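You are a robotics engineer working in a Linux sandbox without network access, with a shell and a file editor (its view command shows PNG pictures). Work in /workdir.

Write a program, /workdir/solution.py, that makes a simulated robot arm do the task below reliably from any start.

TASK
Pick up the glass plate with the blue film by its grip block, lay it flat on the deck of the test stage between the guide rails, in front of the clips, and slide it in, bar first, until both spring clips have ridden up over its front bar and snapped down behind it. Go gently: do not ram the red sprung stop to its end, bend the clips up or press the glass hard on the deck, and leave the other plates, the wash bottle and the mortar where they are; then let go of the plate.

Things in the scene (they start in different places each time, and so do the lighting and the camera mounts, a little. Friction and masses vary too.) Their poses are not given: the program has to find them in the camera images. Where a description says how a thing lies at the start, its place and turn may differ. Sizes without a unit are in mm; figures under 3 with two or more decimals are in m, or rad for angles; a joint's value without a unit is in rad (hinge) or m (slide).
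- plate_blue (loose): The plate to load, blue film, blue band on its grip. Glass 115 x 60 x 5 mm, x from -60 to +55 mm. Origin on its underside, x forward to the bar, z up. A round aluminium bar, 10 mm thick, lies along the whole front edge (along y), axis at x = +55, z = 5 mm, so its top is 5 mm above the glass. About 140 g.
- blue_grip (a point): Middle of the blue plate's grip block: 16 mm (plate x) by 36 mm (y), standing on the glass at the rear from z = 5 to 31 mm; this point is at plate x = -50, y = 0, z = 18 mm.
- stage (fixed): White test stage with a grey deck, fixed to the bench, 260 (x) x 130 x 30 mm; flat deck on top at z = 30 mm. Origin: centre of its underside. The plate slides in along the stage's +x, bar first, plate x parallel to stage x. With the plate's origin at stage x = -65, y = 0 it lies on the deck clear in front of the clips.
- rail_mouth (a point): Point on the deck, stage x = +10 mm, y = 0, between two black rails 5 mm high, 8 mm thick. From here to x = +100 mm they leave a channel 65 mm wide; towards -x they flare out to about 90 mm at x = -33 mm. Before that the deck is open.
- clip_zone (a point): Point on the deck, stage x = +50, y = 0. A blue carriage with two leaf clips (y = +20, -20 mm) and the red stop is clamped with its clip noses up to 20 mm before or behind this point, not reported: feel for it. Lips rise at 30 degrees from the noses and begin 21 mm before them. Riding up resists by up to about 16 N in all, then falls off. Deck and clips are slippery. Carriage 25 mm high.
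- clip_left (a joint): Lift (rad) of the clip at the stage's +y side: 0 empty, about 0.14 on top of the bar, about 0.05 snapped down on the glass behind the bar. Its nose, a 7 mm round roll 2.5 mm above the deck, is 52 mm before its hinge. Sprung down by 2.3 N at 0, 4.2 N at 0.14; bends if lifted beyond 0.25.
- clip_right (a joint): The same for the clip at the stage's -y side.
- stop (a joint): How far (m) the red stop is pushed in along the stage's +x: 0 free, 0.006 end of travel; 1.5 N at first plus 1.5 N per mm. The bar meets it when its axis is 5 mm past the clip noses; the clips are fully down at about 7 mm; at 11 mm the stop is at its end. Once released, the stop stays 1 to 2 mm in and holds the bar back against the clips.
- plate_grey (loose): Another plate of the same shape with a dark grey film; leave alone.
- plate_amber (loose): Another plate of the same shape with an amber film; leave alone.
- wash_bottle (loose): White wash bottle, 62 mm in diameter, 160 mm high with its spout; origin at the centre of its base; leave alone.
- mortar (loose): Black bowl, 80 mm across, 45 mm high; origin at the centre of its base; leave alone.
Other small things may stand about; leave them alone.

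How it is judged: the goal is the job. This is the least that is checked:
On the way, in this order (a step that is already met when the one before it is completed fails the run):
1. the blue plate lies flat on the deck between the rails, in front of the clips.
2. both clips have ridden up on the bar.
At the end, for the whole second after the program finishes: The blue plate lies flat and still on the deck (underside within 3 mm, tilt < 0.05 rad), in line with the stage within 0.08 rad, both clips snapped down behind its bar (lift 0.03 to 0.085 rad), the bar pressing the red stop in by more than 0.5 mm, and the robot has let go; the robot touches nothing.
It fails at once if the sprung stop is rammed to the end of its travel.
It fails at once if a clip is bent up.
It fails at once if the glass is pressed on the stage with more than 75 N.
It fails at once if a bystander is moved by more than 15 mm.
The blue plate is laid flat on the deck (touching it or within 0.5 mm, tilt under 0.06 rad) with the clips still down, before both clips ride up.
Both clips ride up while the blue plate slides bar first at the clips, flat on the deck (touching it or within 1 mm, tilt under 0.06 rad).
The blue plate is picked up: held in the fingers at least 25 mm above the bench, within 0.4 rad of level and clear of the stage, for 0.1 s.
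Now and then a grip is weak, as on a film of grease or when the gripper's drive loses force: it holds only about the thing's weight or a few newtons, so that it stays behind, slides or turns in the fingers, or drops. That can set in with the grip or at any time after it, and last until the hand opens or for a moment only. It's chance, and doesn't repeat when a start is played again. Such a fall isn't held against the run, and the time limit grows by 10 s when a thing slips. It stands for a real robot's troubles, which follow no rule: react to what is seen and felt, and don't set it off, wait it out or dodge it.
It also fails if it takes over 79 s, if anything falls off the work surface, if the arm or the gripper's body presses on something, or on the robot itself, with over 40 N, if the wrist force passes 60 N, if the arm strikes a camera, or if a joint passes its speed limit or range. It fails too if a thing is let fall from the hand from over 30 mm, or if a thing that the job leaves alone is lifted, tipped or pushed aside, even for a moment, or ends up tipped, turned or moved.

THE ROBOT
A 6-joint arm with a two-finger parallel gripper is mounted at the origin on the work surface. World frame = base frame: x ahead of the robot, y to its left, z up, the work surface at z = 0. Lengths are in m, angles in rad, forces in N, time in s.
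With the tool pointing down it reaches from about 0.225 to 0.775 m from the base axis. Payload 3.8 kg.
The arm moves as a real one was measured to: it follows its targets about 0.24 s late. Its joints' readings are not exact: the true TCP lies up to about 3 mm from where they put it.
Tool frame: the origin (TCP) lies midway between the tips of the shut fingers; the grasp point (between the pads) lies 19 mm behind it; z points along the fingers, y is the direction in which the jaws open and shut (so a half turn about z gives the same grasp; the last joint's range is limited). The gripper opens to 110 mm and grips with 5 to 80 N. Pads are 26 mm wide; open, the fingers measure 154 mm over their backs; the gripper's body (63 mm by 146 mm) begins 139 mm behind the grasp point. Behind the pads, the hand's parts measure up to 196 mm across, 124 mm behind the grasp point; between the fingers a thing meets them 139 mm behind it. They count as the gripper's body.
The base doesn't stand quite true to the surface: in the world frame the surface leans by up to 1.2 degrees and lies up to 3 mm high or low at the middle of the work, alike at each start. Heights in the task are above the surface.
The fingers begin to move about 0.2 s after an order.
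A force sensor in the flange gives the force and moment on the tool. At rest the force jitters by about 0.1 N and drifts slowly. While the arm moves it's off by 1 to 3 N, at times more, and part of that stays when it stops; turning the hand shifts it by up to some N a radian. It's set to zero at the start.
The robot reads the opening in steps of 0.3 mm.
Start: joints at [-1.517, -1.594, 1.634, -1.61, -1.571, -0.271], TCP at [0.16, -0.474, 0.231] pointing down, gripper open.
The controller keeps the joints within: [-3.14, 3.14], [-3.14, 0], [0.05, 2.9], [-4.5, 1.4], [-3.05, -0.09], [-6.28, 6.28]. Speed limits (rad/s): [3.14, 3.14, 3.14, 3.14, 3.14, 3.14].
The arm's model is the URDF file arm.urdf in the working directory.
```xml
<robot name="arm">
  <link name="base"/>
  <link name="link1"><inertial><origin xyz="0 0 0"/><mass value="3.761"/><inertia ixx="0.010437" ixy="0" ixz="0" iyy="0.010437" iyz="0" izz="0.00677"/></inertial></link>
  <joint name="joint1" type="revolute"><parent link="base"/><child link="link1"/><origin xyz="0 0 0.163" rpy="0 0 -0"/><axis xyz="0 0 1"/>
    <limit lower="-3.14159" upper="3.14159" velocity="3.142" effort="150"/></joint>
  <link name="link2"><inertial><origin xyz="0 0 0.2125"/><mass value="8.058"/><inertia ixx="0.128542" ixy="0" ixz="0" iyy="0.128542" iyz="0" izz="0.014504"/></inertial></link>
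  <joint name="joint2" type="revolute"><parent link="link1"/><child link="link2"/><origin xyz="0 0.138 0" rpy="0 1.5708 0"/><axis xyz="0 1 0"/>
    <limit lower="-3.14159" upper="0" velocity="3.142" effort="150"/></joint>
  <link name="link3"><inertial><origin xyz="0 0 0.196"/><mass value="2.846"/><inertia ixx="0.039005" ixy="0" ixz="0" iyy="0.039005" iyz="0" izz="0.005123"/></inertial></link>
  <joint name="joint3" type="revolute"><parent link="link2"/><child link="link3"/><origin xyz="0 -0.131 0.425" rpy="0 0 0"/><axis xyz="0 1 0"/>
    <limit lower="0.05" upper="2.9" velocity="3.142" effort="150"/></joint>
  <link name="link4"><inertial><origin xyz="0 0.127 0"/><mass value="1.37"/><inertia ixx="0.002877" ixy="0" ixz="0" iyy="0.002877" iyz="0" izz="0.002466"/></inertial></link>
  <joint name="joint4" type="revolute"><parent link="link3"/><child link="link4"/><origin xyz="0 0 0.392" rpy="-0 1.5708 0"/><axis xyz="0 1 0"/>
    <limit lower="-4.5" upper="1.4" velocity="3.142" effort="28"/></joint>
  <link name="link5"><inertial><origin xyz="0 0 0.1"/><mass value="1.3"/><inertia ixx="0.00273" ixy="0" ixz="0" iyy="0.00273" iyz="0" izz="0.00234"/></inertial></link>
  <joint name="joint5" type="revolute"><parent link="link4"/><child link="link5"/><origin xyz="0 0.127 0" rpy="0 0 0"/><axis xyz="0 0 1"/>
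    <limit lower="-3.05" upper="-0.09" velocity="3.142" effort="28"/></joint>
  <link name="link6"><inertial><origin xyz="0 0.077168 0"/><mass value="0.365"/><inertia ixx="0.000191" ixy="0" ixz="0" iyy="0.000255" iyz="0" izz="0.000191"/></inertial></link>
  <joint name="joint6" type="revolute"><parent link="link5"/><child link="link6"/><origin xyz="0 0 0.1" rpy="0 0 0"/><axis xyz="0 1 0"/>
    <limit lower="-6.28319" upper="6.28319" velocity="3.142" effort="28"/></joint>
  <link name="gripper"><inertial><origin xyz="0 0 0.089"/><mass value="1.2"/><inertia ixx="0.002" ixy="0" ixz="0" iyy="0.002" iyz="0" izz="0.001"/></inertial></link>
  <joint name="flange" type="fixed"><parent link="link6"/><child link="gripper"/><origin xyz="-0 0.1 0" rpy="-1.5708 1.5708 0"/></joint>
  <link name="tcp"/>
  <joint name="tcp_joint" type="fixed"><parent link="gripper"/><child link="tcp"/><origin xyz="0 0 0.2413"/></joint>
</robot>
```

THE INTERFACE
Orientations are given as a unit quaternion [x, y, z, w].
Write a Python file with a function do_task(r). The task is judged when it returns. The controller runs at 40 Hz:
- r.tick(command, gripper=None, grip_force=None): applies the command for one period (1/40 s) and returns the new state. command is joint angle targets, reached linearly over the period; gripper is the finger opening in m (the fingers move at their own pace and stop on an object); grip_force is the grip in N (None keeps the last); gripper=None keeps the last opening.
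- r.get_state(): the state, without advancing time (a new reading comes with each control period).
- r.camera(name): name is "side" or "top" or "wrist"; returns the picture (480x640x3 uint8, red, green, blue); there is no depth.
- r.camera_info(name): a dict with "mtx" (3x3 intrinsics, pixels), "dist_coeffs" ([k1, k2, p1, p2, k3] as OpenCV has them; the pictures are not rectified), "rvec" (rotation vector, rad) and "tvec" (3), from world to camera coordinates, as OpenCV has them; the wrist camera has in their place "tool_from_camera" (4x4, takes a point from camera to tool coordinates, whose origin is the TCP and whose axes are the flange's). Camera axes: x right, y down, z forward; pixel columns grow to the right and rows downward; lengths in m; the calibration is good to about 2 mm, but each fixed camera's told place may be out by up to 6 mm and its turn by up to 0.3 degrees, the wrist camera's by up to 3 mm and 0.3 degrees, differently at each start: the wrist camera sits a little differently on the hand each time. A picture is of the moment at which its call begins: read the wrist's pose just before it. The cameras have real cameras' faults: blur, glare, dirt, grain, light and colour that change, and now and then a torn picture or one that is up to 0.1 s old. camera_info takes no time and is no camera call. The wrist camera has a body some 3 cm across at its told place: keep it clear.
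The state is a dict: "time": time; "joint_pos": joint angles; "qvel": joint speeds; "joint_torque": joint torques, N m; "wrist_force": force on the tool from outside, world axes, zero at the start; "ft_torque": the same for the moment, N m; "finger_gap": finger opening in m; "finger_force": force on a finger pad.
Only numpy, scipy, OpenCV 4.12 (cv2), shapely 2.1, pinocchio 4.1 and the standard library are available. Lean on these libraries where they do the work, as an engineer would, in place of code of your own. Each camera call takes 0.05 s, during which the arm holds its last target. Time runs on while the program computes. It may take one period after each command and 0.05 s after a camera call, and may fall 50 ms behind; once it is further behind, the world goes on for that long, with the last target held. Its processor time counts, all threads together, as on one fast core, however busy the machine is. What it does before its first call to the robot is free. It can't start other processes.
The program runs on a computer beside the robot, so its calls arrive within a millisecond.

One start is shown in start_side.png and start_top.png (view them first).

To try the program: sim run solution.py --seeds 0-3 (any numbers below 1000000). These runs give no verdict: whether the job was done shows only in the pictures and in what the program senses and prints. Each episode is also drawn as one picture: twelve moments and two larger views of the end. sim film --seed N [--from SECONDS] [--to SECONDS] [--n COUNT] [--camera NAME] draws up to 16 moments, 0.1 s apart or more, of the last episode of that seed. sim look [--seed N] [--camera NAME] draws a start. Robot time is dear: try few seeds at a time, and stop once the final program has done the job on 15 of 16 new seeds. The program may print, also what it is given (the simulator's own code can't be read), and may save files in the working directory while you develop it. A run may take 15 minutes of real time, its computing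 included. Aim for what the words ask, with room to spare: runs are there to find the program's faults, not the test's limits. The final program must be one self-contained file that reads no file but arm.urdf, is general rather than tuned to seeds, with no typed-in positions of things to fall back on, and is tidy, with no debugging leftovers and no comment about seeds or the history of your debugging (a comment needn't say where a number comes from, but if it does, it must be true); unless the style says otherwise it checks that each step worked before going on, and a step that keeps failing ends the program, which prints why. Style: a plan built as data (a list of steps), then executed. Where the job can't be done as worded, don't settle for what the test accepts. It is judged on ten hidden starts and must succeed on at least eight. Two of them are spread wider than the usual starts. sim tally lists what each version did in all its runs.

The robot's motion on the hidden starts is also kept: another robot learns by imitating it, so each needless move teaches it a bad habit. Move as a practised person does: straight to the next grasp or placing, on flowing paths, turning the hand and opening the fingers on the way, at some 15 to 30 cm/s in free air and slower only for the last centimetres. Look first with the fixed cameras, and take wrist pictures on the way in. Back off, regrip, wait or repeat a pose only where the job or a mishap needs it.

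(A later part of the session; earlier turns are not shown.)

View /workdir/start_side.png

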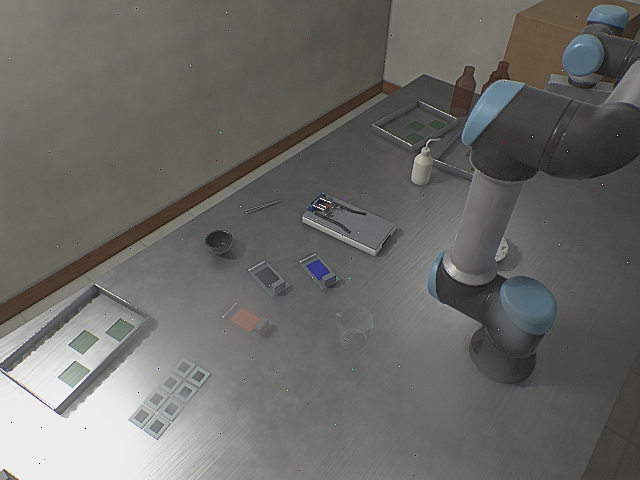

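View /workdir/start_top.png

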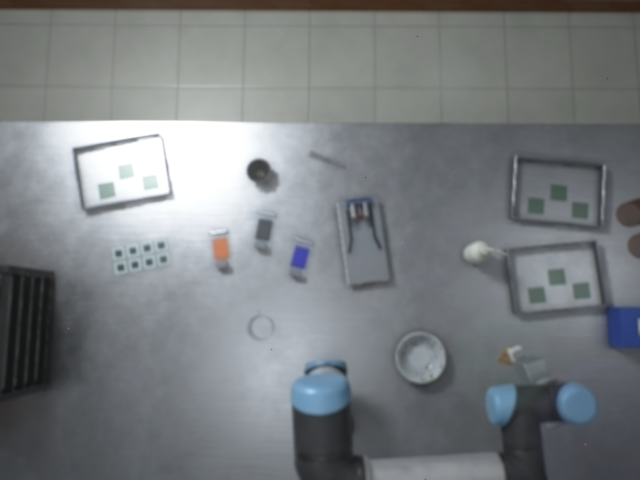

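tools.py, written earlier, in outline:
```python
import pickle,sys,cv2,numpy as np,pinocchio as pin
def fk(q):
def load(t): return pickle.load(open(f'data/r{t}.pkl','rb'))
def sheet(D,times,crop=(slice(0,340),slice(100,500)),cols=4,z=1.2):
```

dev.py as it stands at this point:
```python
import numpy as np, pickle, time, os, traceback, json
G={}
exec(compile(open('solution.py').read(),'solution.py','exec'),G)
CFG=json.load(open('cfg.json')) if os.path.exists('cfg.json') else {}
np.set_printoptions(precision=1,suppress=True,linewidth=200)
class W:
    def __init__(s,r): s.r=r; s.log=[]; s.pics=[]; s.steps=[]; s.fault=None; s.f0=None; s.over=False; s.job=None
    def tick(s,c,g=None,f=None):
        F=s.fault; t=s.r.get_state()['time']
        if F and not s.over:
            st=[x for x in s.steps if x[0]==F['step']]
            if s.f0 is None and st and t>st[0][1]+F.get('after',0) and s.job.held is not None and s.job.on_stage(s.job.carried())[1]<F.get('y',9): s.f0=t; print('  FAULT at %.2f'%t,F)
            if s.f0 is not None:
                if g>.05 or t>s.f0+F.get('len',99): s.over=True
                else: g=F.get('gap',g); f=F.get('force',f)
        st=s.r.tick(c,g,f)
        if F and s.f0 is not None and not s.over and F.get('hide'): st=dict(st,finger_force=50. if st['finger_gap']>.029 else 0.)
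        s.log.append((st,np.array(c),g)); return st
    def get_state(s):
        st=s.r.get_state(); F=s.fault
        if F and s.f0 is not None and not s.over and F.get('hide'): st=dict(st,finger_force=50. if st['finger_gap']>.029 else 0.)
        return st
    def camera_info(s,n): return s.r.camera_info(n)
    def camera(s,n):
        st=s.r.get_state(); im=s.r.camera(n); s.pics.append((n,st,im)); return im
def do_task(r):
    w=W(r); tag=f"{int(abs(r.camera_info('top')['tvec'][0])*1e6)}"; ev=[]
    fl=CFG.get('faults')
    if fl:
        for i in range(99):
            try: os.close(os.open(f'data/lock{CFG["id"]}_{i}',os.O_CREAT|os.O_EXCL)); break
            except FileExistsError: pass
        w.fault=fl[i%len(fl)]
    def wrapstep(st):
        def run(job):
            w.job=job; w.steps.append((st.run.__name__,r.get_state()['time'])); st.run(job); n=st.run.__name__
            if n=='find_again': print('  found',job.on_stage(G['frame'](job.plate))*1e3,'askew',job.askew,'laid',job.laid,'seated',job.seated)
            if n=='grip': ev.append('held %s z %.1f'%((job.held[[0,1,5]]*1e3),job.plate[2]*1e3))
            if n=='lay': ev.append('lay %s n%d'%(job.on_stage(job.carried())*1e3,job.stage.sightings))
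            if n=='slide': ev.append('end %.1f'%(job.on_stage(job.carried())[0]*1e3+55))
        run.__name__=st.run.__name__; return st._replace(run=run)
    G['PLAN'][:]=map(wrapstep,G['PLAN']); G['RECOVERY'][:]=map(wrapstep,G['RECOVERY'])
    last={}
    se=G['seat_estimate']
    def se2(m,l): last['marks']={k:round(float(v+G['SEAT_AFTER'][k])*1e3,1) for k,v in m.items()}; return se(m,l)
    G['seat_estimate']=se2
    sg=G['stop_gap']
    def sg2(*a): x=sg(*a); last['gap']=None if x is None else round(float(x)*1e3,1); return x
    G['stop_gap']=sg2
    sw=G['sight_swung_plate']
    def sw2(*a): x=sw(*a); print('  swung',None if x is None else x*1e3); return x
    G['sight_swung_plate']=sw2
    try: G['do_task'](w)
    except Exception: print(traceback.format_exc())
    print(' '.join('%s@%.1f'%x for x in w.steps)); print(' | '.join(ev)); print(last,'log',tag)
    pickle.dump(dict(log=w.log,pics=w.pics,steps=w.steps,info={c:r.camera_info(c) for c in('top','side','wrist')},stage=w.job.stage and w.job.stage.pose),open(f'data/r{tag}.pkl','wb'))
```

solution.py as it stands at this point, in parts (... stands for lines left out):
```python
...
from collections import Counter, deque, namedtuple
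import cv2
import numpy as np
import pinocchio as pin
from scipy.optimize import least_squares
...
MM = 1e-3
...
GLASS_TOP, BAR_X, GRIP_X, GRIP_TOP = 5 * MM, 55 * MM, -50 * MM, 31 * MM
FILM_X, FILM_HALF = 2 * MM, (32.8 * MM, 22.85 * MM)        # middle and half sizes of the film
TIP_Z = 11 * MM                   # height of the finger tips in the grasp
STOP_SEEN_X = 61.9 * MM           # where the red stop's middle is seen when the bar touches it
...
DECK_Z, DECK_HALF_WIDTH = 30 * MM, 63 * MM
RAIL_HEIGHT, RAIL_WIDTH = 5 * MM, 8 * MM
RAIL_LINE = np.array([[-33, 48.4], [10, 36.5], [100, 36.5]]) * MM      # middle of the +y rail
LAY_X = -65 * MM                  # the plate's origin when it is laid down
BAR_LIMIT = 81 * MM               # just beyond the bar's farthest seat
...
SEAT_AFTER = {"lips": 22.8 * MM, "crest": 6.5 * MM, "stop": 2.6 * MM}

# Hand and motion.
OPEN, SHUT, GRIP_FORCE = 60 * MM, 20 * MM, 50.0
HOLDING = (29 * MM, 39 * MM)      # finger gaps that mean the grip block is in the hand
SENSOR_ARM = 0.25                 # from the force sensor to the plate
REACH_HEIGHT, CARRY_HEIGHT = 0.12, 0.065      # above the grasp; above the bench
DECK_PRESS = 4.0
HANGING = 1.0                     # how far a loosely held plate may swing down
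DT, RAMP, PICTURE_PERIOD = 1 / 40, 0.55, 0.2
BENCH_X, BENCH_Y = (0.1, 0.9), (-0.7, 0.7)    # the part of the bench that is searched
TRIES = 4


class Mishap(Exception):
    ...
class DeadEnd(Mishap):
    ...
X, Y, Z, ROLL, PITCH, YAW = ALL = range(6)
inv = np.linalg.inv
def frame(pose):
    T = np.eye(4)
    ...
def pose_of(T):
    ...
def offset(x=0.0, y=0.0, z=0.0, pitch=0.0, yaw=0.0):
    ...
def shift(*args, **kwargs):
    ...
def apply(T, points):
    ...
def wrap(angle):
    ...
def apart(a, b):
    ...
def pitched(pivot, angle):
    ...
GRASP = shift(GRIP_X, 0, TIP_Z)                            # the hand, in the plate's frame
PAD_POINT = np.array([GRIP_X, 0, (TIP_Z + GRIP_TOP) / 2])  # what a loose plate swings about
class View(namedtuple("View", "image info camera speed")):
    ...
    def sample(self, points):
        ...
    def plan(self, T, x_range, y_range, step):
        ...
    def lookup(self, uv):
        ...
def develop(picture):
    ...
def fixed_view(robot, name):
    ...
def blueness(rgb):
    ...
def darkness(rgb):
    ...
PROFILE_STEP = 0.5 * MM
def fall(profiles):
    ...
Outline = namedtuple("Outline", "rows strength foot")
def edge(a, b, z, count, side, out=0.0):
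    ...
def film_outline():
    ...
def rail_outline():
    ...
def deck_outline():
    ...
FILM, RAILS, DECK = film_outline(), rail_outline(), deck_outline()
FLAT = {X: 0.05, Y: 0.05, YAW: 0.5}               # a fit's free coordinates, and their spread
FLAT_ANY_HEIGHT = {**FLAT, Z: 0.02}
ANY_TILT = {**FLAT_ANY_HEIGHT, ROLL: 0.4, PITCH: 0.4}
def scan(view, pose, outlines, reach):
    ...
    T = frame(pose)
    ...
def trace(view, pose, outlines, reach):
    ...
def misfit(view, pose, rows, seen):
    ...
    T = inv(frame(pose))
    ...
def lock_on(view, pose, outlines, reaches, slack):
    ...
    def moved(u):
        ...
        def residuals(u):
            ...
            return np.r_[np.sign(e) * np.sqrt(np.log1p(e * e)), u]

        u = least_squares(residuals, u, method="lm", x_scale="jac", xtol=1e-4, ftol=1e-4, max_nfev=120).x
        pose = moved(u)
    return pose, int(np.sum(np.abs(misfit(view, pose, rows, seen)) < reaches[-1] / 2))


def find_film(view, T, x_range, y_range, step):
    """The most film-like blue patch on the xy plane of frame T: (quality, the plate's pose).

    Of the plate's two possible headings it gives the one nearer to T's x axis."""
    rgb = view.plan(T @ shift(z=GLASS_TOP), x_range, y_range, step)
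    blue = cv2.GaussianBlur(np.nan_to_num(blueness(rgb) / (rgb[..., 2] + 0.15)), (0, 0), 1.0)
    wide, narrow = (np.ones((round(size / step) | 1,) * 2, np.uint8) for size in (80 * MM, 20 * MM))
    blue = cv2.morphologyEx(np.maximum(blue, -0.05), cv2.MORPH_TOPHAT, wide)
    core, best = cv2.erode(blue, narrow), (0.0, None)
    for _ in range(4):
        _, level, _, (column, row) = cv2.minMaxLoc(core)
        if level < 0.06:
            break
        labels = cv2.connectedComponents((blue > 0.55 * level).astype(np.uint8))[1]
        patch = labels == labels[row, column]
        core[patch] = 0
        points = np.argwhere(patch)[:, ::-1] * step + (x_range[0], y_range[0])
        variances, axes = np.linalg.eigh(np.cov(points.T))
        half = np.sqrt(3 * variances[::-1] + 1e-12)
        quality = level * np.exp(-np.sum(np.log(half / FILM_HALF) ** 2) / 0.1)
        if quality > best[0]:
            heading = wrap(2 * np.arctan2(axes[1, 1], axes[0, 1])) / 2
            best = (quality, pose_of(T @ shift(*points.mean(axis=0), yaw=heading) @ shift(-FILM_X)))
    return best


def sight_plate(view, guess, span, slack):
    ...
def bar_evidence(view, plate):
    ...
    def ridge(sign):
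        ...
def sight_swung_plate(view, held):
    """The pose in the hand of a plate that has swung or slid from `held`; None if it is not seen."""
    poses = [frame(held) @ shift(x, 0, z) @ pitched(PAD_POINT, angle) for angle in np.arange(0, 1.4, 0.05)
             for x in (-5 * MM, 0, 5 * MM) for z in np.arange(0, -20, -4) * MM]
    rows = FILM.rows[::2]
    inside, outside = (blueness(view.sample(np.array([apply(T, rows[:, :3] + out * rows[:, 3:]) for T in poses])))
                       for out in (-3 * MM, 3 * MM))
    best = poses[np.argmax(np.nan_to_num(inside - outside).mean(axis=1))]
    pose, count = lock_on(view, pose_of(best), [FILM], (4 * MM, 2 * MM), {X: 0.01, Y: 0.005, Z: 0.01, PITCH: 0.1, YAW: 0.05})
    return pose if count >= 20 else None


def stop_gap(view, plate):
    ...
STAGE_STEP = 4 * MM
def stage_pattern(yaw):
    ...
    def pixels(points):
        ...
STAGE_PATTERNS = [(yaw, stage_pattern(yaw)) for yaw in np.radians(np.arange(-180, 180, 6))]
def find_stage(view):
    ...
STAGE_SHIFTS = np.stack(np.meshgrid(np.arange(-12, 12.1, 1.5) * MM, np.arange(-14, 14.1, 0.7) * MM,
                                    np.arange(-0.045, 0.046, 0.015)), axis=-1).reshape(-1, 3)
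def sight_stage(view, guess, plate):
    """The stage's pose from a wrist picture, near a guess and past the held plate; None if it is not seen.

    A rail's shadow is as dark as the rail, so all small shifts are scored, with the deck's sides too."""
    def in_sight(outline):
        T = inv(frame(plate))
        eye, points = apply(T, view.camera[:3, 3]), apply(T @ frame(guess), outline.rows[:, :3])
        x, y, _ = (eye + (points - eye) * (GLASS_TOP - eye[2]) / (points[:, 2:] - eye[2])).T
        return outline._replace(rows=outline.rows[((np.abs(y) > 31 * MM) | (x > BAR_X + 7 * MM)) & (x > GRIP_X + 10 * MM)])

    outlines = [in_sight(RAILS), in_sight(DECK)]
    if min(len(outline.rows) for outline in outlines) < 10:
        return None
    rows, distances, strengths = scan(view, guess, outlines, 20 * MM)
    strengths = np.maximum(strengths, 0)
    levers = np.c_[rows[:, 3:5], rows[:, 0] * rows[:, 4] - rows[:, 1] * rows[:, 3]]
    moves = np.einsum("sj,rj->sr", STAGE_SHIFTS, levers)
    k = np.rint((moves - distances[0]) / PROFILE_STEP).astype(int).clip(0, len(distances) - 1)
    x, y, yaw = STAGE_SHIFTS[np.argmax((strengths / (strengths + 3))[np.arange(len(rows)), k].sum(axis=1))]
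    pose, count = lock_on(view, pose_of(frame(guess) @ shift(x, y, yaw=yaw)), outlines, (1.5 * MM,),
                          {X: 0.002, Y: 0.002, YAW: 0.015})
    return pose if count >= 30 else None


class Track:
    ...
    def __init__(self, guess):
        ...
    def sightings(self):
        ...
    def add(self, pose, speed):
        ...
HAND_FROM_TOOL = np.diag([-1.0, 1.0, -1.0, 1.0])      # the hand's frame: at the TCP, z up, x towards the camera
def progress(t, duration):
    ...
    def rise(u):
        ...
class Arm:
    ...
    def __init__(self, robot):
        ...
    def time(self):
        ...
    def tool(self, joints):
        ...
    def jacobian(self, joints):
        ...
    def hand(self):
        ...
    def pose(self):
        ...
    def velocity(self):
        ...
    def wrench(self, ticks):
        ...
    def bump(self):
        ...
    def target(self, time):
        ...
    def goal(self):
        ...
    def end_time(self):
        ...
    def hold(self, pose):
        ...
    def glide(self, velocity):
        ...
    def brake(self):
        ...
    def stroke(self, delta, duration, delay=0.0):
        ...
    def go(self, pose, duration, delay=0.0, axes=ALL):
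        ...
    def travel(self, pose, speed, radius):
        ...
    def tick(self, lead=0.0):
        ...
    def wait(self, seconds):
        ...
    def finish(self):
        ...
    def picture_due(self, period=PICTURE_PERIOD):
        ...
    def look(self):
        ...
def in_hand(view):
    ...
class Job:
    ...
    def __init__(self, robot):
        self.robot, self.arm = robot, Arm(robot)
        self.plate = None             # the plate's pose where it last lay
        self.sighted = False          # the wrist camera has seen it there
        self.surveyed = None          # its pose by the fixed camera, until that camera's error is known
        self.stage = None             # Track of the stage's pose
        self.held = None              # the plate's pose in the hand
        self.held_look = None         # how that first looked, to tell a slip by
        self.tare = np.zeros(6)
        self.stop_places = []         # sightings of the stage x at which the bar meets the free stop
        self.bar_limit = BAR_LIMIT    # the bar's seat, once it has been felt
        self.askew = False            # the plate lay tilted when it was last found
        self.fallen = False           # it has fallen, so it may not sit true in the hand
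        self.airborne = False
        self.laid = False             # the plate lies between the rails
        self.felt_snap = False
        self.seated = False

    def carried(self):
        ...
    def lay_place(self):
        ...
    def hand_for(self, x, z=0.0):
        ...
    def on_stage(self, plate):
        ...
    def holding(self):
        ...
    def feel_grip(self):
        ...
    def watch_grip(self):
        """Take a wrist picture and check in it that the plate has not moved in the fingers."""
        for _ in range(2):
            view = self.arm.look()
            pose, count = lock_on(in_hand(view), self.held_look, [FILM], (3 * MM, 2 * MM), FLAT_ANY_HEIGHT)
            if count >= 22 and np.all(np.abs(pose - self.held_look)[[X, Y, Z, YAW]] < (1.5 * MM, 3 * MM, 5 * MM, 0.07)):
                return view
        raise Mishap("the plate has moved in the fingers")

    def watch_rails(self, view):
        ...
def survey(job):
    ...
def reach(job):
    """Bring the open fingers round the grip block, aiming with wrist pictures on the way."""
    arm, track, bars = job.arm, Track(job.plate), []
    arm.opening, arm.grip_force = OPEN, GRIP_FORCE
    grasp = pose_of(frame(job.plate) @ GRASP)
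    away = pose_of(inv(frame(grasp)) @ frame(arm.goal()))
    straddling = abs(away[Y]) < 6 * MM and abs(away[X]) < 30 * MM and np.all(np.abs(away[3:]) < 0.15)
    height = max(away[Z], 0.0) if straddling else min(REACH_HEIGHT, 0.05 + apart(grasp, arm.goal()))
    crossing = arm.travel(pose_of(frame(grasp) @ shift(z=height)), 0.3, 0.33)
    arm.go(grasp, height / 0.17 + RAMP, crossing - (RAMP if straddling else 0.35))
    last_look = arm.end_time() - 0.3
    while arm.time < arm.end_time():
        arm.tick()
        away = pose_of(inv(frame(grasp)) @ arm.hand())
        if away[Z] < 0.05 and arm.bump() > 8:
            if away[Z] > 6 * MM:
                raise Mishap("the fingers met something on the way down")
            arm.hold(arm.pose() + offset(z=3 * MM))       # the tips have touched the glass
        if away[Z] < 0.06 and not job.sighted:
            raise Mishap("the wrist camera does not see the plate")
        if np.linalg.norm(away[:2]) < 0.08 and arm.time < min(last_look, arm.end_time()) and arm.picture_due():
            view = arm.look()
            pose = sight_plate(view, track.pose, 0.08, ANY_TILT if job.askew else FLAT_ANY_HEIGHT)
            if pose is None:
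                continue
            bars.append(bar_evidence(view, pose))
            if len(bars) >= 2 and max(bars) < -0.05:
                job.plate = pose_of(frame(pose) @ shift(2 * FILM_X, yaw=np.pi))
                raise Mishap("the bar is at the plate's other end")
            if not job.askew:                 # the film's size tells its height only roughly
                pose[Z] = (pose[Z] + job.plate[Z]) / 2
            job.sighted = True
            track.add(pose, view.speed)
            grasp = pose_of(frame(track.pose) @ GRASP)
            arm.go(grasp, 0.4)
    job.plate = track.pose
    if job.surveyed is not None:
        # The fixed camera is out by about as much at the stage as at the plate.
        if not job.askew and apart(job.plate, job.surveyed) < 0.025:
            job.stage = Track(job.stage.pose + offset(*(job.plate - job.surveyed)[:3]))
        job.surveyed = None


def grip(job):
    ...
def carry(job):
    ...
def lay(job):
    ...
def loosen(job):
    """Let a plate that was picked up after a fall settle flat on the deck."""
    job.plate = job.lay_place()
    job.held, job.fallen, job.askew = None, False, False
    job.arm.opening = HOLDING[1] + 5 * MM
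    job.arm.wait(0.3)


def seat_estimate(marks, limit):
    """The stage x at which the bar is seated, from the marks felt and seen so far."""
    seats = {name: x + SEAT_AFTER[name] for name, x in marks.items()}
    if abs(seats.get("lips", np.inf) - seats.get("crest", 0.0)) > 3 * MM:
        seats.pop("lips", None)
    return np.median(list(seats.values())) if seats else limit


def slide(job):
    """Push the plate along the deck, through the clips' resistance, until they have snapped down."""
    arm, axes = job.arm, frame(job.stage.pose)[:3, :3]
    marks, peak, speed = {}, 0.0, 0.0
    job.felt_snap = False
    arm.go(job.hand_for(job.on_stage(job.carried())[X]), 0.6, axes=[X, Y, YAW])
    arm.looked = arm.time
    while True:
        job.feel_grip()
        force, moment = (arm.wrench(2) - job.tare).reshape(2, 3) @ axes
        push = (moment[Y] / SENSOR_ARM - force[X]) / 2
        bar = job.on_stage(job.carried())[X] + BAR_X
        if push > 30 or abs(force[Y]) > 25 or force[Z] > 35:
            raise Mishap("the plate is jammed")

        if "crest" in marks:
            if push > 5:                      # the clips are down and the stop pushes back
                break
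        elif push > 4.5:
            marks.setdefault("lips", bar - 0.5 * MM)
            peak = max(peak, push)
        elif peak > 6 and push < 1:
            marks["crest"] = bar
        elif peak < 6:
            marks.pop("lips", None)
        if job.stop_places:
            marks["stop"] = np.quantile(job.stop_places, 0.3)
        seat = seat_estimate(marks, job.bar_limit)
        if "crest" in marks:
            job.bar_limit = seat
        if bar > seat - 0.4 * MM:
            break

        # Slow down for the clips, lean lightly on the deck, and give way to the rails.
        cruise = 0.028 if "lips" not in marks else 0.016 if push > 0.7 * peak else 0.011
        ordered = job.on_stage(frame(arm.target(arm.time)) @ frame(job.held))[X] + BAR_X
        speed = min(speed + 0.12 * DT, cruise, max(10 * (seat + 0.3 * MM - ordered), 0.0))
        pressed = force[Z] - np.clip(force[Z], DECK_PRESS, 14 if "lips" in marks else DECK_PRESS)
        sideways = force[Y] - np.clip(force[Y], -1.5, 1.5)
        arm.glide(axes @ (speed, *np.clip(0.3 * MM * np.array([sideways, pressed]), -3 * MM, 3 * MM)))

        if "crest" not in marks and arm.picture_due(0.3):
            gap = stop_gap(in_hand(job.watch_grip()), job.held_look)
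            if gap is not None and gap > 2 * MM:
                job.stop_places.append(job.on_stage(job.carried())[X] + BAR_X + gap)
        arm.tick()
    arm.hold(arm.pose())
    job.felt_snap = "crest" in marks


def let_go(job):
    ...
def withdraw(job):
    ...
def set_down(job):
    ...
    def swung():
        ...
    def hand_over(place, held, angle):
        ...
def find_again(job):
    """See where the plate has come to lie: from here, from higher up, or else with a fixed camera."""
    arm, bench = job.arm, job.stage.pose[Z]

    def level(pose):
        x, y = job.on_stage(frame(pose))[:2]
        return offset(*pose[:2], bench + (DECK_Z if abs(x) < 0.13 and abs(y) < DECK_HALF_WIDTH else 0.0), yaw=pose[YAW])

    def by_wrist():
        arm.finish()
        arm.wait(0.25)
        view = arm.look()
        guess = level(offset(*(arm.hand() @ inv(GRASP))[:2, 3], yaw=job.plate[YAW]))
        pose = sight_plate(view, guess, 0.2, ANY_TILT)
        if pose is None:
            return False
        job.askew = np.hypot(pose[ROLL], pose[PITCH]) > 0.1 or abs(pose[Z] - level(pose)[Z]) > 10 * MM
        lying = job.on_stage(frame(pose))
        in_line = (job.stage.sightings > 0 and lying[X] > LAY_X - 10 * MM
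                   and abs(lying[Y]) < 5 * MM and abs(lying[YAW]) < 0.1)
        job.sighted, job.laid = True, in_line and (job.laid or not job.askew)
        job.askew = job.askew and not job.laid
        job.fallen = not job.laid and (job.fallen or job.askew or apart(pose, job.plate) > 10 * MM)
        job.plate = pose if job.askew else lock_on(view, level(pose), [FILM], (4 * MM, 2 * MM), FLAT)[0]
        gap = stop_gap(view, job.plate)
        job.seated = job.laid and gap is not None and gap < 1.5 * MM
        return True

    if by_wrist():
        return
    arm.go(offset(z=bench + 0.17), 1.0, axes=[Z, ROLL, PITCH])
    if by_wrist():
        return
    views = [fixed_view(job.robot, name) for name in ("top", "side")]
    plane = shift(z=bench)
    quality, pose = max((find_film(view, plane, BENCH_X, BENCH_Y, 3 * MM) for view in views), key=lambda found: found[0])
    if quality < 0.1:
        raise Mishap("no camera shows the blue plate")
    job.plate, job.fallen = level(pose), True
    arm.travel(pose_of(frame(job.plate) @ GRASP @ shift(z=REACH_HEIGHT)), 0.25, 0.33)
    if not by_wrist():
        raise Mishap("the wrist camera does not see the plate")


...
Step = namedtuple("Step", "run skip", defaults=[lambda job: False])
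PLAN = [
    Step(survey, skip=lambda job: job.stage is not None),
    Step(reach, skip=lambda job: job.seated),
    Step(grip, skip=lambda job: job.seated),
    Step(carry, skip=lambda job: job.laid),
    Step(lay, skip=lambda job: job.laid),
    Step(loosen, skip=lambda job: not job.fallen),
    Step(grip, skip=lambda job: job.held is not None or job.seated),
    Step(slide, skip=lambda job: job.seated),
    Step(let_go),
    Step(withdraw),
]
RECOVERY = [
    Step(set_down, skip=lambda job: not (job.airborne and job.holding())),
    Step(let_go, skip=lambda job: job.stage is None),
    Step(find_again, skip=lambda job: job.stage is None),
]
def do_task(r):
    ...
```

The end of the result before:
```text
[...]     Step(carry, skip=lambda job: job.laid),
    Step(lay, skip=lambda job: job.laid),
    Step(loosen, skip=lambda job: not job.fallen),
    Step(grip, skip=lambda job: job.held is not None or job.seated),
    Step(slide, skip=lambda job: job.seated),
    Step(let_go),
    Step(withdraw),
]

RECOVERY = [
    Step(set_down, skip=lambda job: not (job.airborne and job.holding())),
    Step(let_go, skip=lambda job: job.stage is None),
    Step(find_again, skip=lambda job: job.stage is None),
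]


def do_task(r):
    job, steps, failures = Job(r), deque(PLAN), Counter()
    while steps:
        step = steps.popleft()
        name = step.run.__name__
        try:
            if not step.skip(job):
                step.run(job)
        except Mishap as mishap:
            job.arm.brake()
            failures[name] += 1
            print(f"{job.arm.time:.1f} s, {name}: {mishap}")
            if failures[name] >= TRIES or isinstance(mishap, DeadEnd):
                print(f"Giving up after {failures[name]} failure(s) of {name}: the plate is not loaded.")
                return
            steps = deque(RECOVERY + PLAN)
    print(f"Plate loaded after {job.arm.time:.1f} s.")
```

```bash
cd /workdir; python - <<'E'
import re
s=open('solution.py').read()
def rep(a,b):
    global s
    assert s.count(a)==1,a
    s=s.replace(a,b)
a=s.index("def seat_estimate("); b=s.index("def slide(job)")
s=s[:a]+'''def seats_from(marks):
    """Where each mark felt or seen so far puts the seated bar; a first contact that disagrees was not the lips."""
    seats = {name: x + SEAT_AFTER[name] for name, x in marks.items()}
    if "lips" in seats and max(abs(seat - seats["lips"]) for seat in seats.values()) > 4 * MM:
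        del seats["lips"]
    return seats


'''+s[b:]
rep("""        seat = seat_estimate(marks, job.bar_limit)
        if "crest" in marks:
            job.bar_limit = seat
""","""        seats = seats_from(marks)
        seat = np.median(list(seats.values())) if seats else job.bar_limit
        if "lips" in seats and "crest" in seats:
            job.felt_snap, job.bar_limit = True, seat
""")
rep("""    job.felt_snap = "crest" in marks
""","")
a=s.index("def scan("); b=s.index("def find_film(")
s=s[:a]+re.sub(r'\breach\b','margin',s[a:b]).replace('reaches','margins')+s[b:]
rep("""    pose, count = lock_on(view, pose_of(best), [FILM], (4 * MM, 2 * MM), {X: 0.01, Y: 0.005, Z: 0.01, PITCH: 0.1, YAW: 0.05})
""","""    slack = {X: 0.01, Y: 0.005, Z: 0.01, PITCH: 0.1, YAW: 0.05}
    pose, count = lock_on(view, pose_of(best), [FILM], (4 * MM, 2 * MM), slack)
""")
rep("""    plane = shift(z=bench)
    quality, pose = max((find_film(view, plane, BENCH_X, BENCH_Y, 3 * MM) for view in views), key=lambda found: found[0])
""","""    finds = [find_film(view, shift(z=bench), BENCH_X, BENCH_Y, 3 * MM) for view in views]
    quality, pose = max(finds, key=lambda find: find[0])
""")
rep("DECK_PRESS = 4.0\n","DECK_PRESS = 4.0                  # how hard the plate leans on the deck while it slides\n")
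rep("""        self.tare = np.zeros(6)
""","""        self.tare = np.zeros(6)       # the force sensor's reading without contact
""")
rep("""        self.airborne = False
        self.laid""","""        self.airborne = False         # the plate has been lifted and not yet put down
        self.laid""")
rep("""        self.felt_snap = False
        self.seated = False
""","""        self.felt_snap = False        # the last slide was felt to pass under the clips
        self.seated = False           # after a mishap, the bar was seen against the stop already
""")
open('solution.py','w').write(s)
d=open('dev.py').read()
d=d.replace("seat_estimate","seats_from").replace("def se2(m,l):","def se2(m):").replace("return se(m,l)","return se(m)")
open('dev.py','w').write(d)
E
rm cfg.json
cat > t4.py <<'E'
from solution import *
import tools,glob,pickle
for f in sorted(glob.glob('data/r*.pkl')):
  D=pickle.load(open(f,'rb')); i=D['info']['wrist']; C=[];S=[];Zs=[];ref=None;B=[];N=[]
  for n,s,im in D['pics']:
    if n!='wrist': continue
    st=[x for x in D['steps'] if x[1]<=s['time']+1e-6][-1][0]
    T=tools.fk(s['joint_pos']); v=View(develop(im),i,T@i['tool_from_camera'],0); h=in_hand(v)
    if st=='grip': ref=lock_on(h,pose_of(inv(GRASP)),[FILM],(6*MM,3*MM,2*MM),FLAT_ANY_HEIGHT)[0]
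    if st in('carry','lay','slide') and s['finger_force']>45:
      p,c=lock_on(h,ref,[FILM],(3*MM,2*MM),FLAT_ANY_HEIGHT); C.append(c); Zs.append(abs(p-ref)[[0,1,2,5]]); S.append(np.median(scan(h,p,[FILM],MM)[2].max(1)))
      if st!='slide' and abs(pose_of(inv(frame(D['stage']))@T)[1])<.03:
        q=sight_stage(v,D['stage'],pose_of(T@HAND_FROM_TOOL@frame(ref))); N.append(0 if q is None else lock_on(v,q,[RAILS,DECK],(1.5*MM,),FLAT)[1])
    if st=='reach':
      p=sight_plate(v,offset(*(T@HAND_FROM_TOOL@inv(GRASP))[:2,3],yaw=pose_of(T@HAND_FROM_TOOL)[5]),.15,FLAT_ANY_HEIGHT); B.append(np.nan if p is None else bar_evidence(v,p))
  print(f[6:-4].ljust(6),'count',min(C),'strength %.1f'%min(S),'dev',(np.percentile(Zs,90,axis=0)*1e3).round(1),'bar %.2f'%np.nanmin(B),'miss',np.isnan(B).sum(),'/',len(B),'rails',N)
E
python t4.py
```

```text
11673  count 37 strength 8.3 dev [0.2 0.2 2.4 2.5] bar 0.26 miss 0 / 5 rails [37, 48, 47]
13369  count 40 strength 7.3 dev [0.5 0.1 1.5 3.8] bar 0.12 miss 0 / 11 rails [53, 61, 58, 54]
16095  count 40 strength 9.4 dev [0.8 0.1 1.8 1.6] bar 0.32 miss 0 / 6 rails [0, 37, 41]
17152  count 40 strength 8.5 dev [0.2 0.1 1.5 1.1] bar 0.09 miss 0 / 14 rails []
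20454  count 37 strength 8.7 dev [0.9 0.2 2.  1.9] bar 0.23 miss 0 / 11 rails [0, 52, 45, 43, 37, 35]
2460   count 39 strength 5.5 dev [0.3 0.1 1.6 2.3] bar 0.34 miss 0 / 5 rails [44, 48, 45]
26969  count 40 strength 8.7 dev [0.2 0.3 1.6 1.6] bar 0.07 miss 0 / 6 rails [35, 42, 49, 48]
28005  count 40 strength 8.7 dev [0.2 0.1 1.  1.7] bar 0.26 miss 0 / 8 rails [47, 41, 42]
29232  count 38 strength 5.5 dev [0.1 0.2 1.1 2.7] bar 0.22 miss 0 / 14 rails [53, 38, 38, 40]
30269  count 40 strength 9.2 dev [0.2 0.1 2.1 1.6] bar 0.24 miss 0 / 5 rails [51, 67, 64, 60, 59]
30399  count 40 strength 9.5 dev [0.2 0.1 0.9 2.5] bar 0.39 miss 0 / 7 rails [66, 64]
3123   count 40 strength 9.5 dev [0.2 0.2 0.5 1.8] bar 0.21 miss 1 / 14 rails []
31289  count 40 strength 7.9 dev [0.3 0.1 1.8 0.6] bar 0.23 miss 0 / 5 rails [0, 39, 37]
32512  count 40 strength 8.7 dev [0.7 0.3 1.7 3.7] bar 0.20 miss 0 / 11 rails [37, 48, 54, 57, 44, 47, 47, 40]
362    count 37 strength 9.2 dev [0.9 0.1 2.1 3.8] bar 0.27 miss 0 / 6 rails [46, 45, 53, 43]
36645  count 37 strength 9.1 dev [1.  0.1 2.4 3. ] bar 0.31 miss 0 / 6 rails [0, 46, 41, 41]
4233   count 40 strength 8.6 dev [0.2 0.2 2.  4.2] bar 0.27 miss 0 / 13 rails [52, 67, 59, 57]
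46185  count 40 strength 7.8 dev [0.1 0.2 1.1 3.4] bar 0.20 miss 0 / 7 rails [41, 53, 45]
9671   count 40 strength 9.1 dev [0.1 0.1 0.6 1.2] bar -0.06 miss 0 / 6 rails [62, 64, 66, 68, 72, 66, 64, 60]
```

```bash
cd /workdir; python - <<'E'
s=open('solution.py').read()
def rep(a,b):
    global s
    assert s.count(a)==1,a
    s=s.replace(a,b)
rep("return pose if count >= 30 else None","return pose if count >= 25 else None")
rep("max(bars) < -0.05","max(bars) < -0.12")
rep("(1.5 * MM, 3 * MM, 5 * MM, 0.07)","(2 * MM, 3 * MM, 5 * MM, 0.07)")
open('solution.py','w').write(s)
E
cat > ends.py <<'E'
import sys,glob,os,cv2,numpy as np
o=[]
for s in sys.argv[1:]:
    im=cv2.imread(max(glob.glob(f'pics/film_*_{s}.png'),key=os.path.getmtime))
    a=cv2.resize(im[675:955,180:380],None,fx=1.5,fy=1.5); b=np.vstack([cv2.resize(im[60:170,x:x+150],(286,210)) for x in(70,)]+[cv2.resize(im[510:620,970:1120],(286,210))])
    t=np.hstack([a,b]); cv2.putText(t,s,(5,20),0,.7,(0,255,255),2); o.append(t)
while len(o)%3: o.append(o[0]*0)
cv2.imwrite('m.png',np.vstack([np.hstack(o[i:i+3]) for i in range(0,len(o),3)]))
E
sim run solution.py --seeds 1000-1003 | grep -v -e drawn -e printed; sim run solution.py --seeds 1004-1007 | grep -v -e drawn -e printed; python ends.py $(seq 1000 1007)
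```

View /workdir/m.png

```text
seed 1000: ran (14.53 s, 0.41 s of it while the program computed)
  peaks (forces smoothed over 0.04 s; joint_speed as a share of its limit): {'wrist_N': 22.9, 'joint_speed': 0.25}
    Plate loaded after 13.2 s.
seed 1001: ran (16.03 s, 0.43 s of it while the program computed)
  peaks (forces smoothed over 0.04 s; joint_speed as a share of its limit): {'wrist_N': 21.13, 'joint_speed': 0.3}
    Plate loaded after 14.7 s.
seed 1002: ran (15.19 s, 0.12 s of it while the program computed)
  peaks (forces smoothed over 0.04 s; joint_speed as a share of its limit): {'wrist_N': 17.19, 'joint_speed': 0.27}
    4.4 s, carry: the grip has gone weak
    Plate loaded after 13.9 s.
seed 1003: ran (15.62 s, 0.24 s of it while the program computed)
  peaks (forces smoothed over 0.04 s; joint_speed as a share of its limit): {'wrist_N': 21.61, 'joint_speed': 0.28}
    Plate loaded after 14.3 s.
4 run
seed 1004: ran (14.16 s, 0.11 s of it while the program computed)
  peaks (forces smoothed over 0.04 s; joint_speed as a share of its limit): {'wrist_N': 17.92, 'joint_speed': 0.25}
    Plate loaded after 12.9 s.
seed 1005: ran (16.48 s, 0.36 s of it while the program computed)
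  peaks (forces smoothed over 0.04 s; joint_speed as a share of its limit): {'wrist_N': 21.46, 'joint_speed': 0.3}
    Plate loaded after 15.2 s.
seed 1006: ran (21.09 s, 0.27 s of it while the program computed)
  peaks (forces smoothed over 0.04 s; joint_speed as a share of its limit): {'wrist_N': 20.5, 'joint_speed': 0.26}
    6.7 s, carry: the plate has moved in the fingers
    Plate loaded after 19.8 s.
seed 1007: ran (14.41 s, 0.18 s of it while the program computed)
  peaks (forces smoothed over 0.04 s; joint_speed as a share of its limit): {'wrist_N': 18.75, 'joint_speed': 0.26}
    Plate loaded after 13.1 s.
4 run
```

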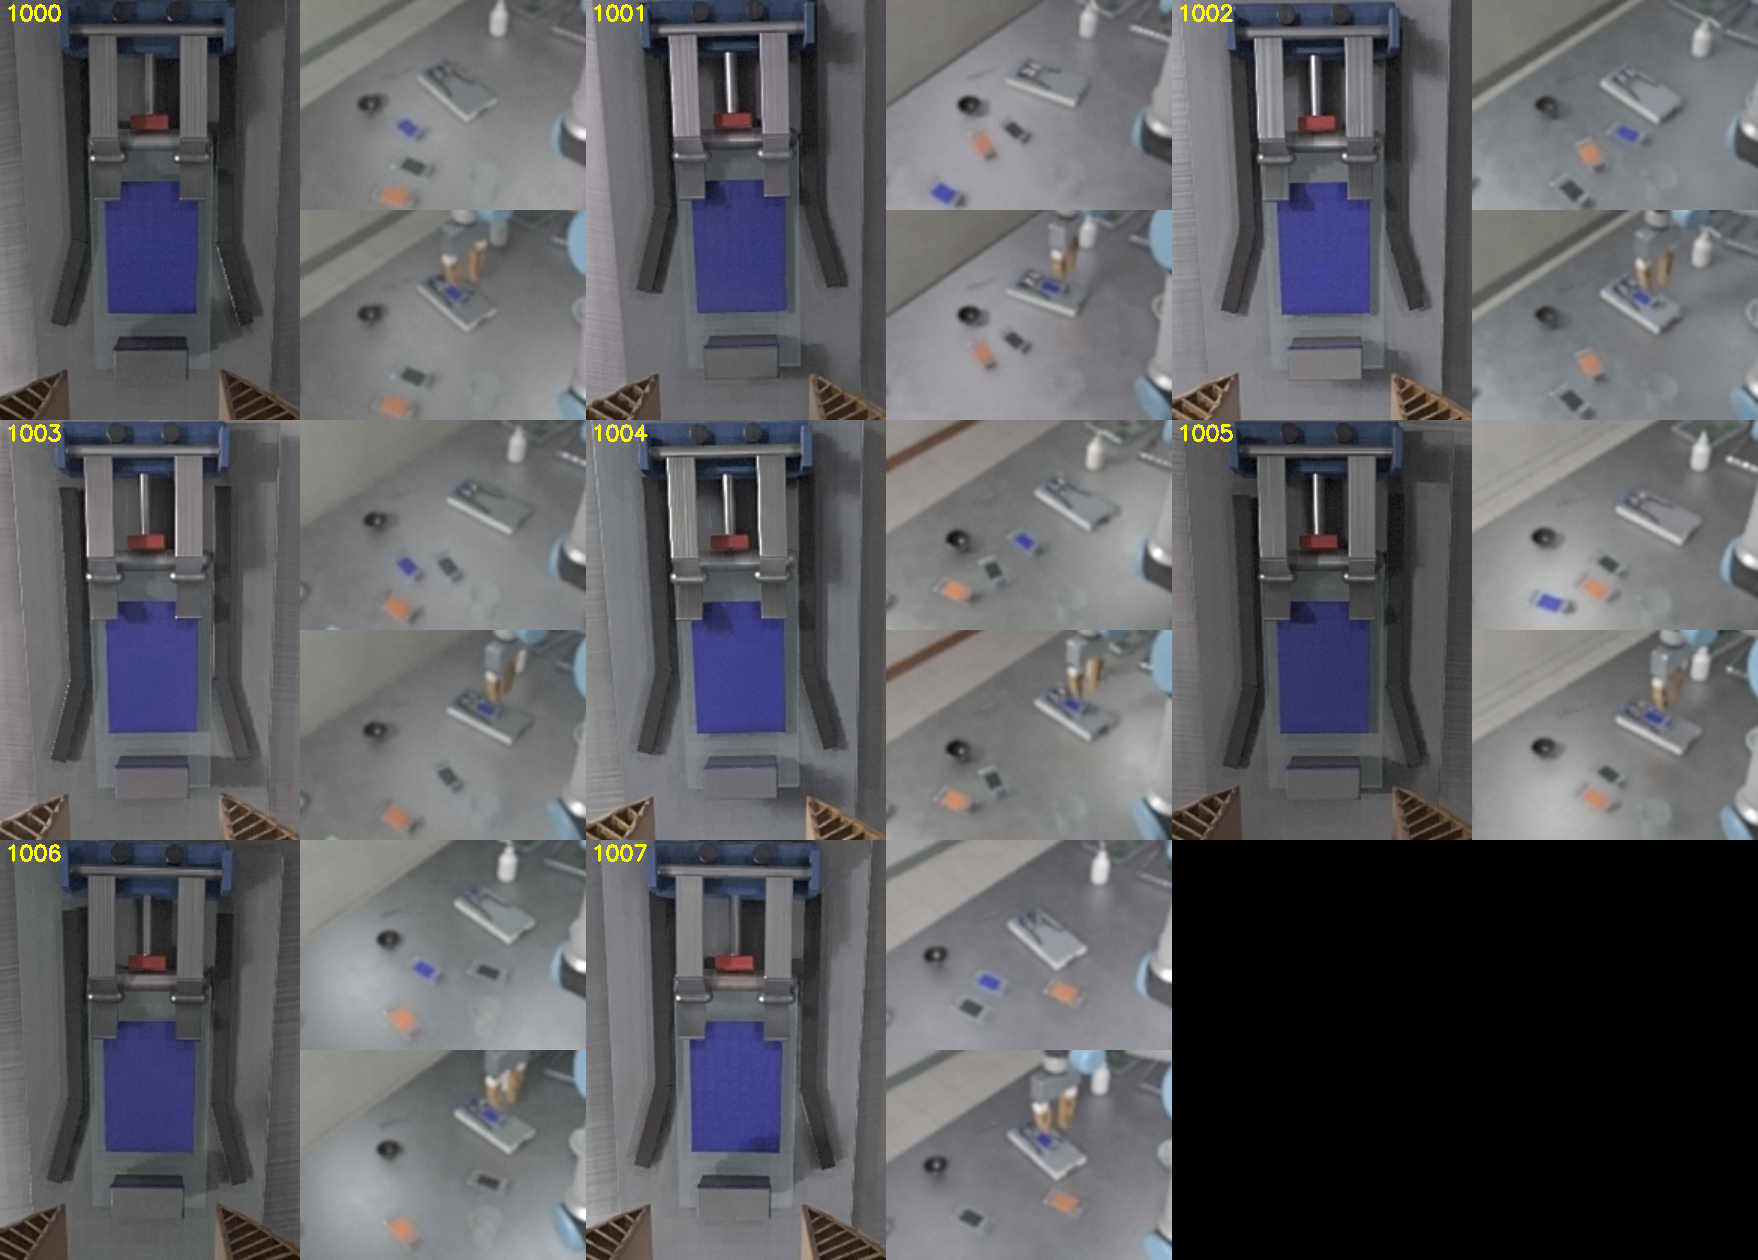

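```bash
cd /workdir; sim film --seed 1006 --from 6.0 --to 12 --n 16 --camera wrist; cp $(ls -t pics/part*_1006.png | head -1) m2.png; sim run solution.py --seeds 1008-1011 | grep -v -e drawn -e printed; sim run solution.py --seeds 1012-1015 | grep -v -e drawn -e printed; python ends.py $(seq 1008 1015)
```

View /workdir/m2.png

View /workdir/m.png

```text
picture: /workdir/pics/part_4_1006.png
seed 1008: ran (14.23 s, 0.26 s of it while the program computed)
  peaks (forces smoothed over 0.04 s; joint_speed as a share of its limit): {'wrist_N': 16.81, 'joint_speed': 0.38}
    Plate loaded after 12.9 s.
seed 1009: ran (14.47 s, 0.17 s of it while the program computed)
  peaks (forces smoothed over 0.04 s; joint_speed as a share of its limit): {'wrist_N': 20.74, 'joint_speed': 0.29}
    Plate loaded after 13.2 s.
seed 1010: ran (15.56 s, 0.16 s of it while the program computed)
  peaks (forces smoothed over 0.04 s; joint_speed as a share of its limit): {'wrist_N': 16.94, 'joint_speed': 0.32}
    Plate loaded after 14.3 s.
seed 1011: ran (13.03 s, 0.18 s of it while the program computed)
  peaks (forces smoothed over 0.04 s; joint_speed as a share of its limit): {'wrist_N': 22.42, 'joint_speed': 0.29}
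    Plate loaded after 11.7 s.
4 run
seed 1012: ran (13.56 s, 0.21 s of it while the program computed)
  peaks (forces smoothed over 0.04 s; joint_speed as a share of its limit): {'wrist_N': 17.77, 'joint_speed': 0.28}
    Plate loaded after 12.3 s.
seed 1013: ran (15.19 s, 0.24 s of it while the program computed)
  peaks (forces smoothed over 0.04 s; joint_speed as a share of its limit): {'wrist_N': 19.2, 'joint_speed': 0.27}
    Plate loaded after 13.9 s.
seed 1014: ran (16.29 s, 0.29 s of it while the program computed)
  peaks (forces smoothed over 0.04 s; joint_speed as a share of its limit): {'wrist_N': 16.91, 'joint_speed': 0.3}
    Plate loaded after 15.0 s.
seed 1015: ran (13.78 s, 0.13 s of it while the program computed)
  peaks (forces smoothed over 0.04 s; joint_speed as a share of its limit): {'wrist_N': 21.65, 'joint_speed': 0.27}
    Plate loaded after 12.5 s.
4 run
```

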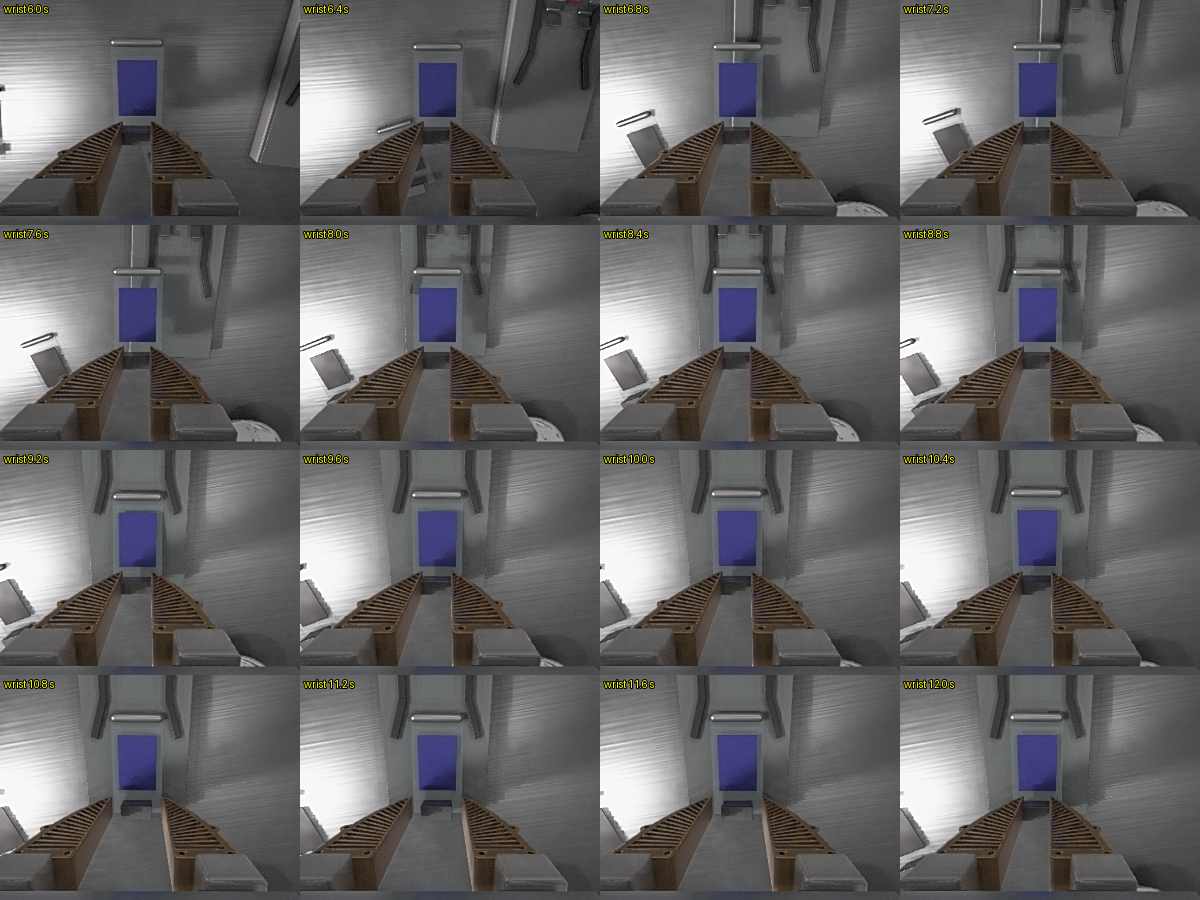

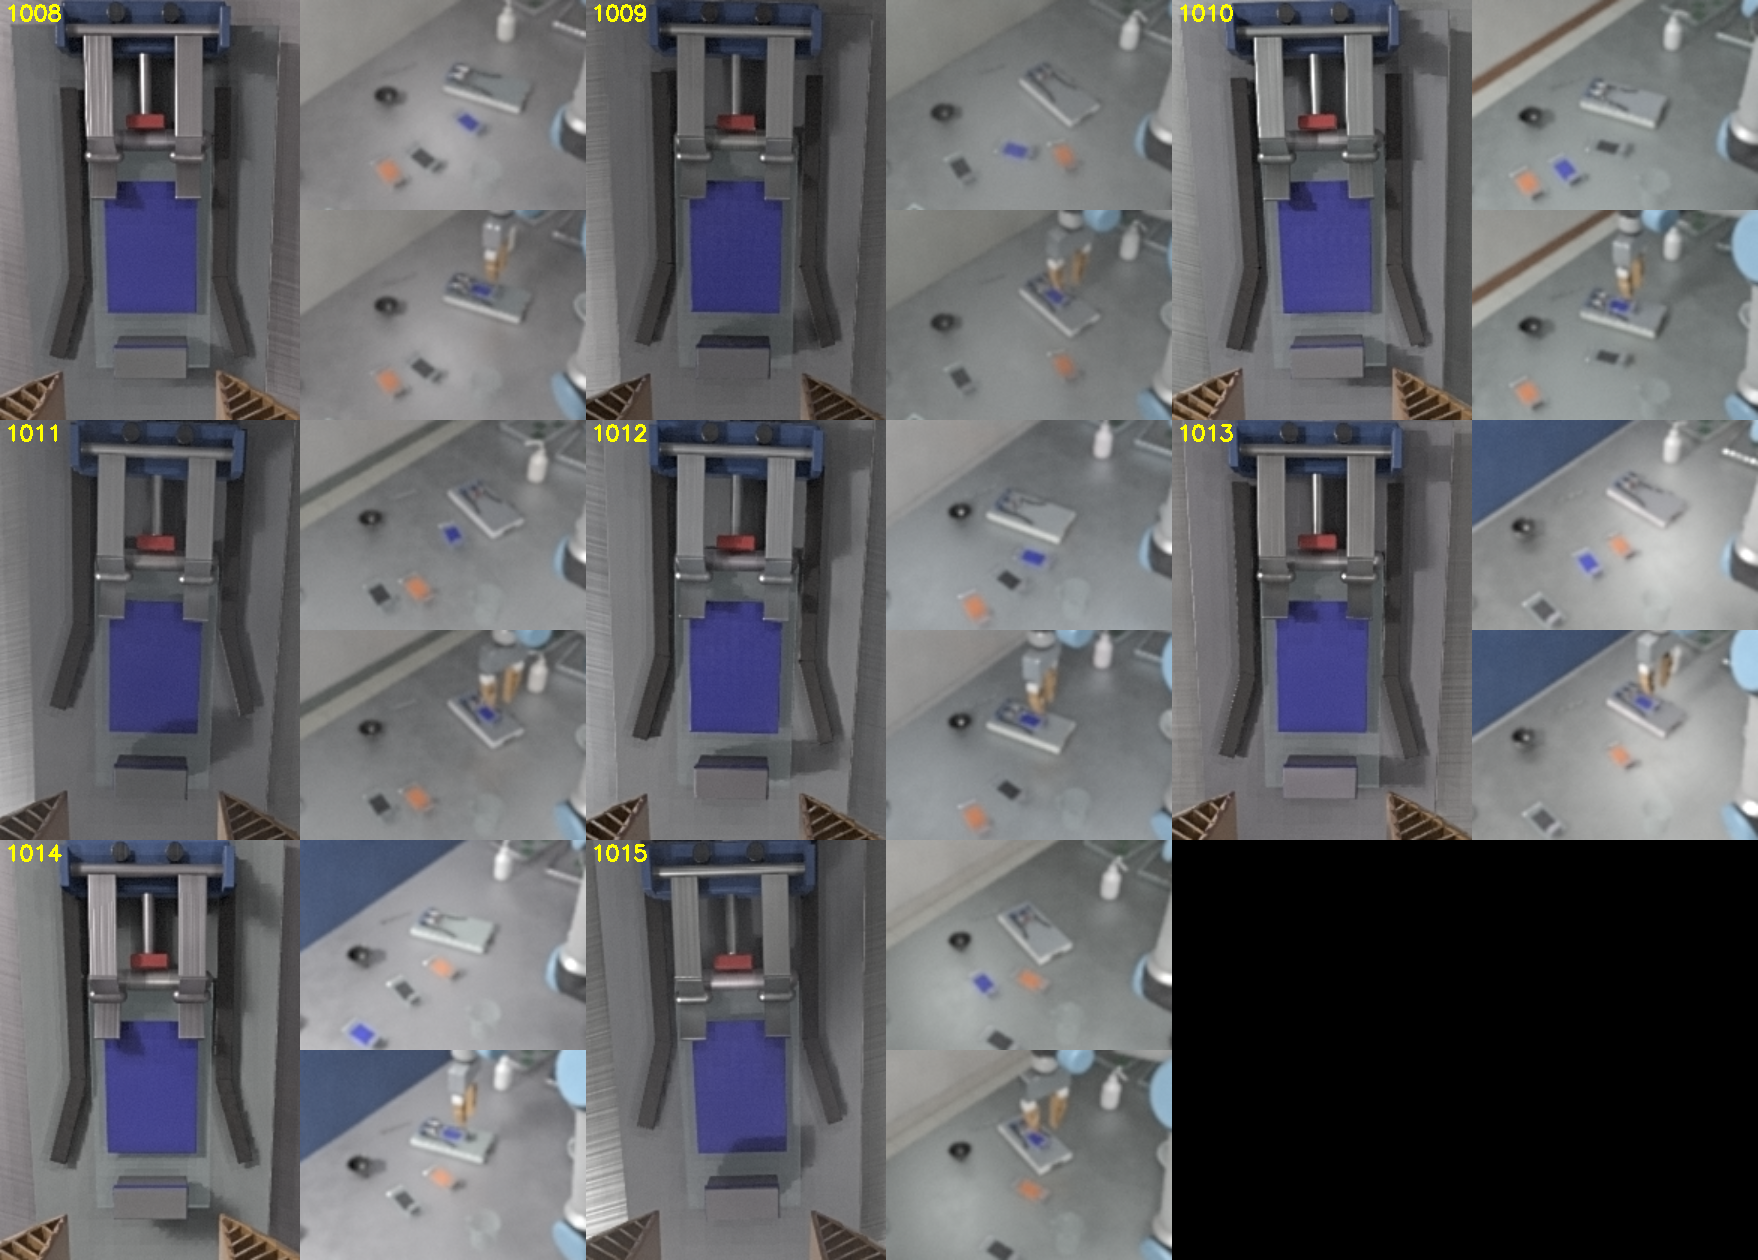

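```bash
cd /workdir; sim tally | tail -8 | cut -c1-200; grep -n -i -e seed -e debug -e "open(" -e pickle solution.py; wc -l solution.py; rm -rf data old looks __pycache__ an?.py t?.py probe.py cur.py ctl.py vis.py touch.py rep.py tools.py ends.py dev.py m.png m2.png; ls
```

```text
version 1, probe.py: 1 runs, on seeds 0; peak wrist force 0 N, highest fall 0 mm, largest shift of a thing to be left alone 0 mm
version 2, probe.py: 3 runs, on seeds 1-3; peak wrist force 1 N, highest fall 0 mm, largest shift of a thing to be left alone 0 mm
version 3, dev.py: 6 runs, on seeds 1-5; peak wrist force 15 N, highest fall 0 mm, largest shift of a thing to be left alone 0 mm
version 4, dev.py: 8 runs, on seeds 6-9,13-16; peak wrist force 22 N, highest fall 44 mm, largest shift of a thing to be left alone 0 mm
version 5, touch.py: 3 runs, on seeds 10-12; peak wrist force 6 N, highest fall 0 mm, largest shift of a thing to be left alone 0 mm
version 6, dev.py: 4 runs, on seeds 17,24,29,39; peak wrist force 21 N, highest fall 11 mm, largest shift of a thing to be left alone 0 mm
version 7, dev.py: 7 runs, on seeds 18,20,23,26-28,35; peak wrist force 25 N, highest fall 36 mm, largest shift of a thing to be left alone 1 mm
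version 8, solution.py as it stands: 16 runs, on seeds 1000-1015; peak wrist force 23 N, highest fall 0 mm, largest shift of a thing to be left alone 0 mm
969 solution.py
arm.urdf
pics
solution.py
start_side.png
start_top.png
```

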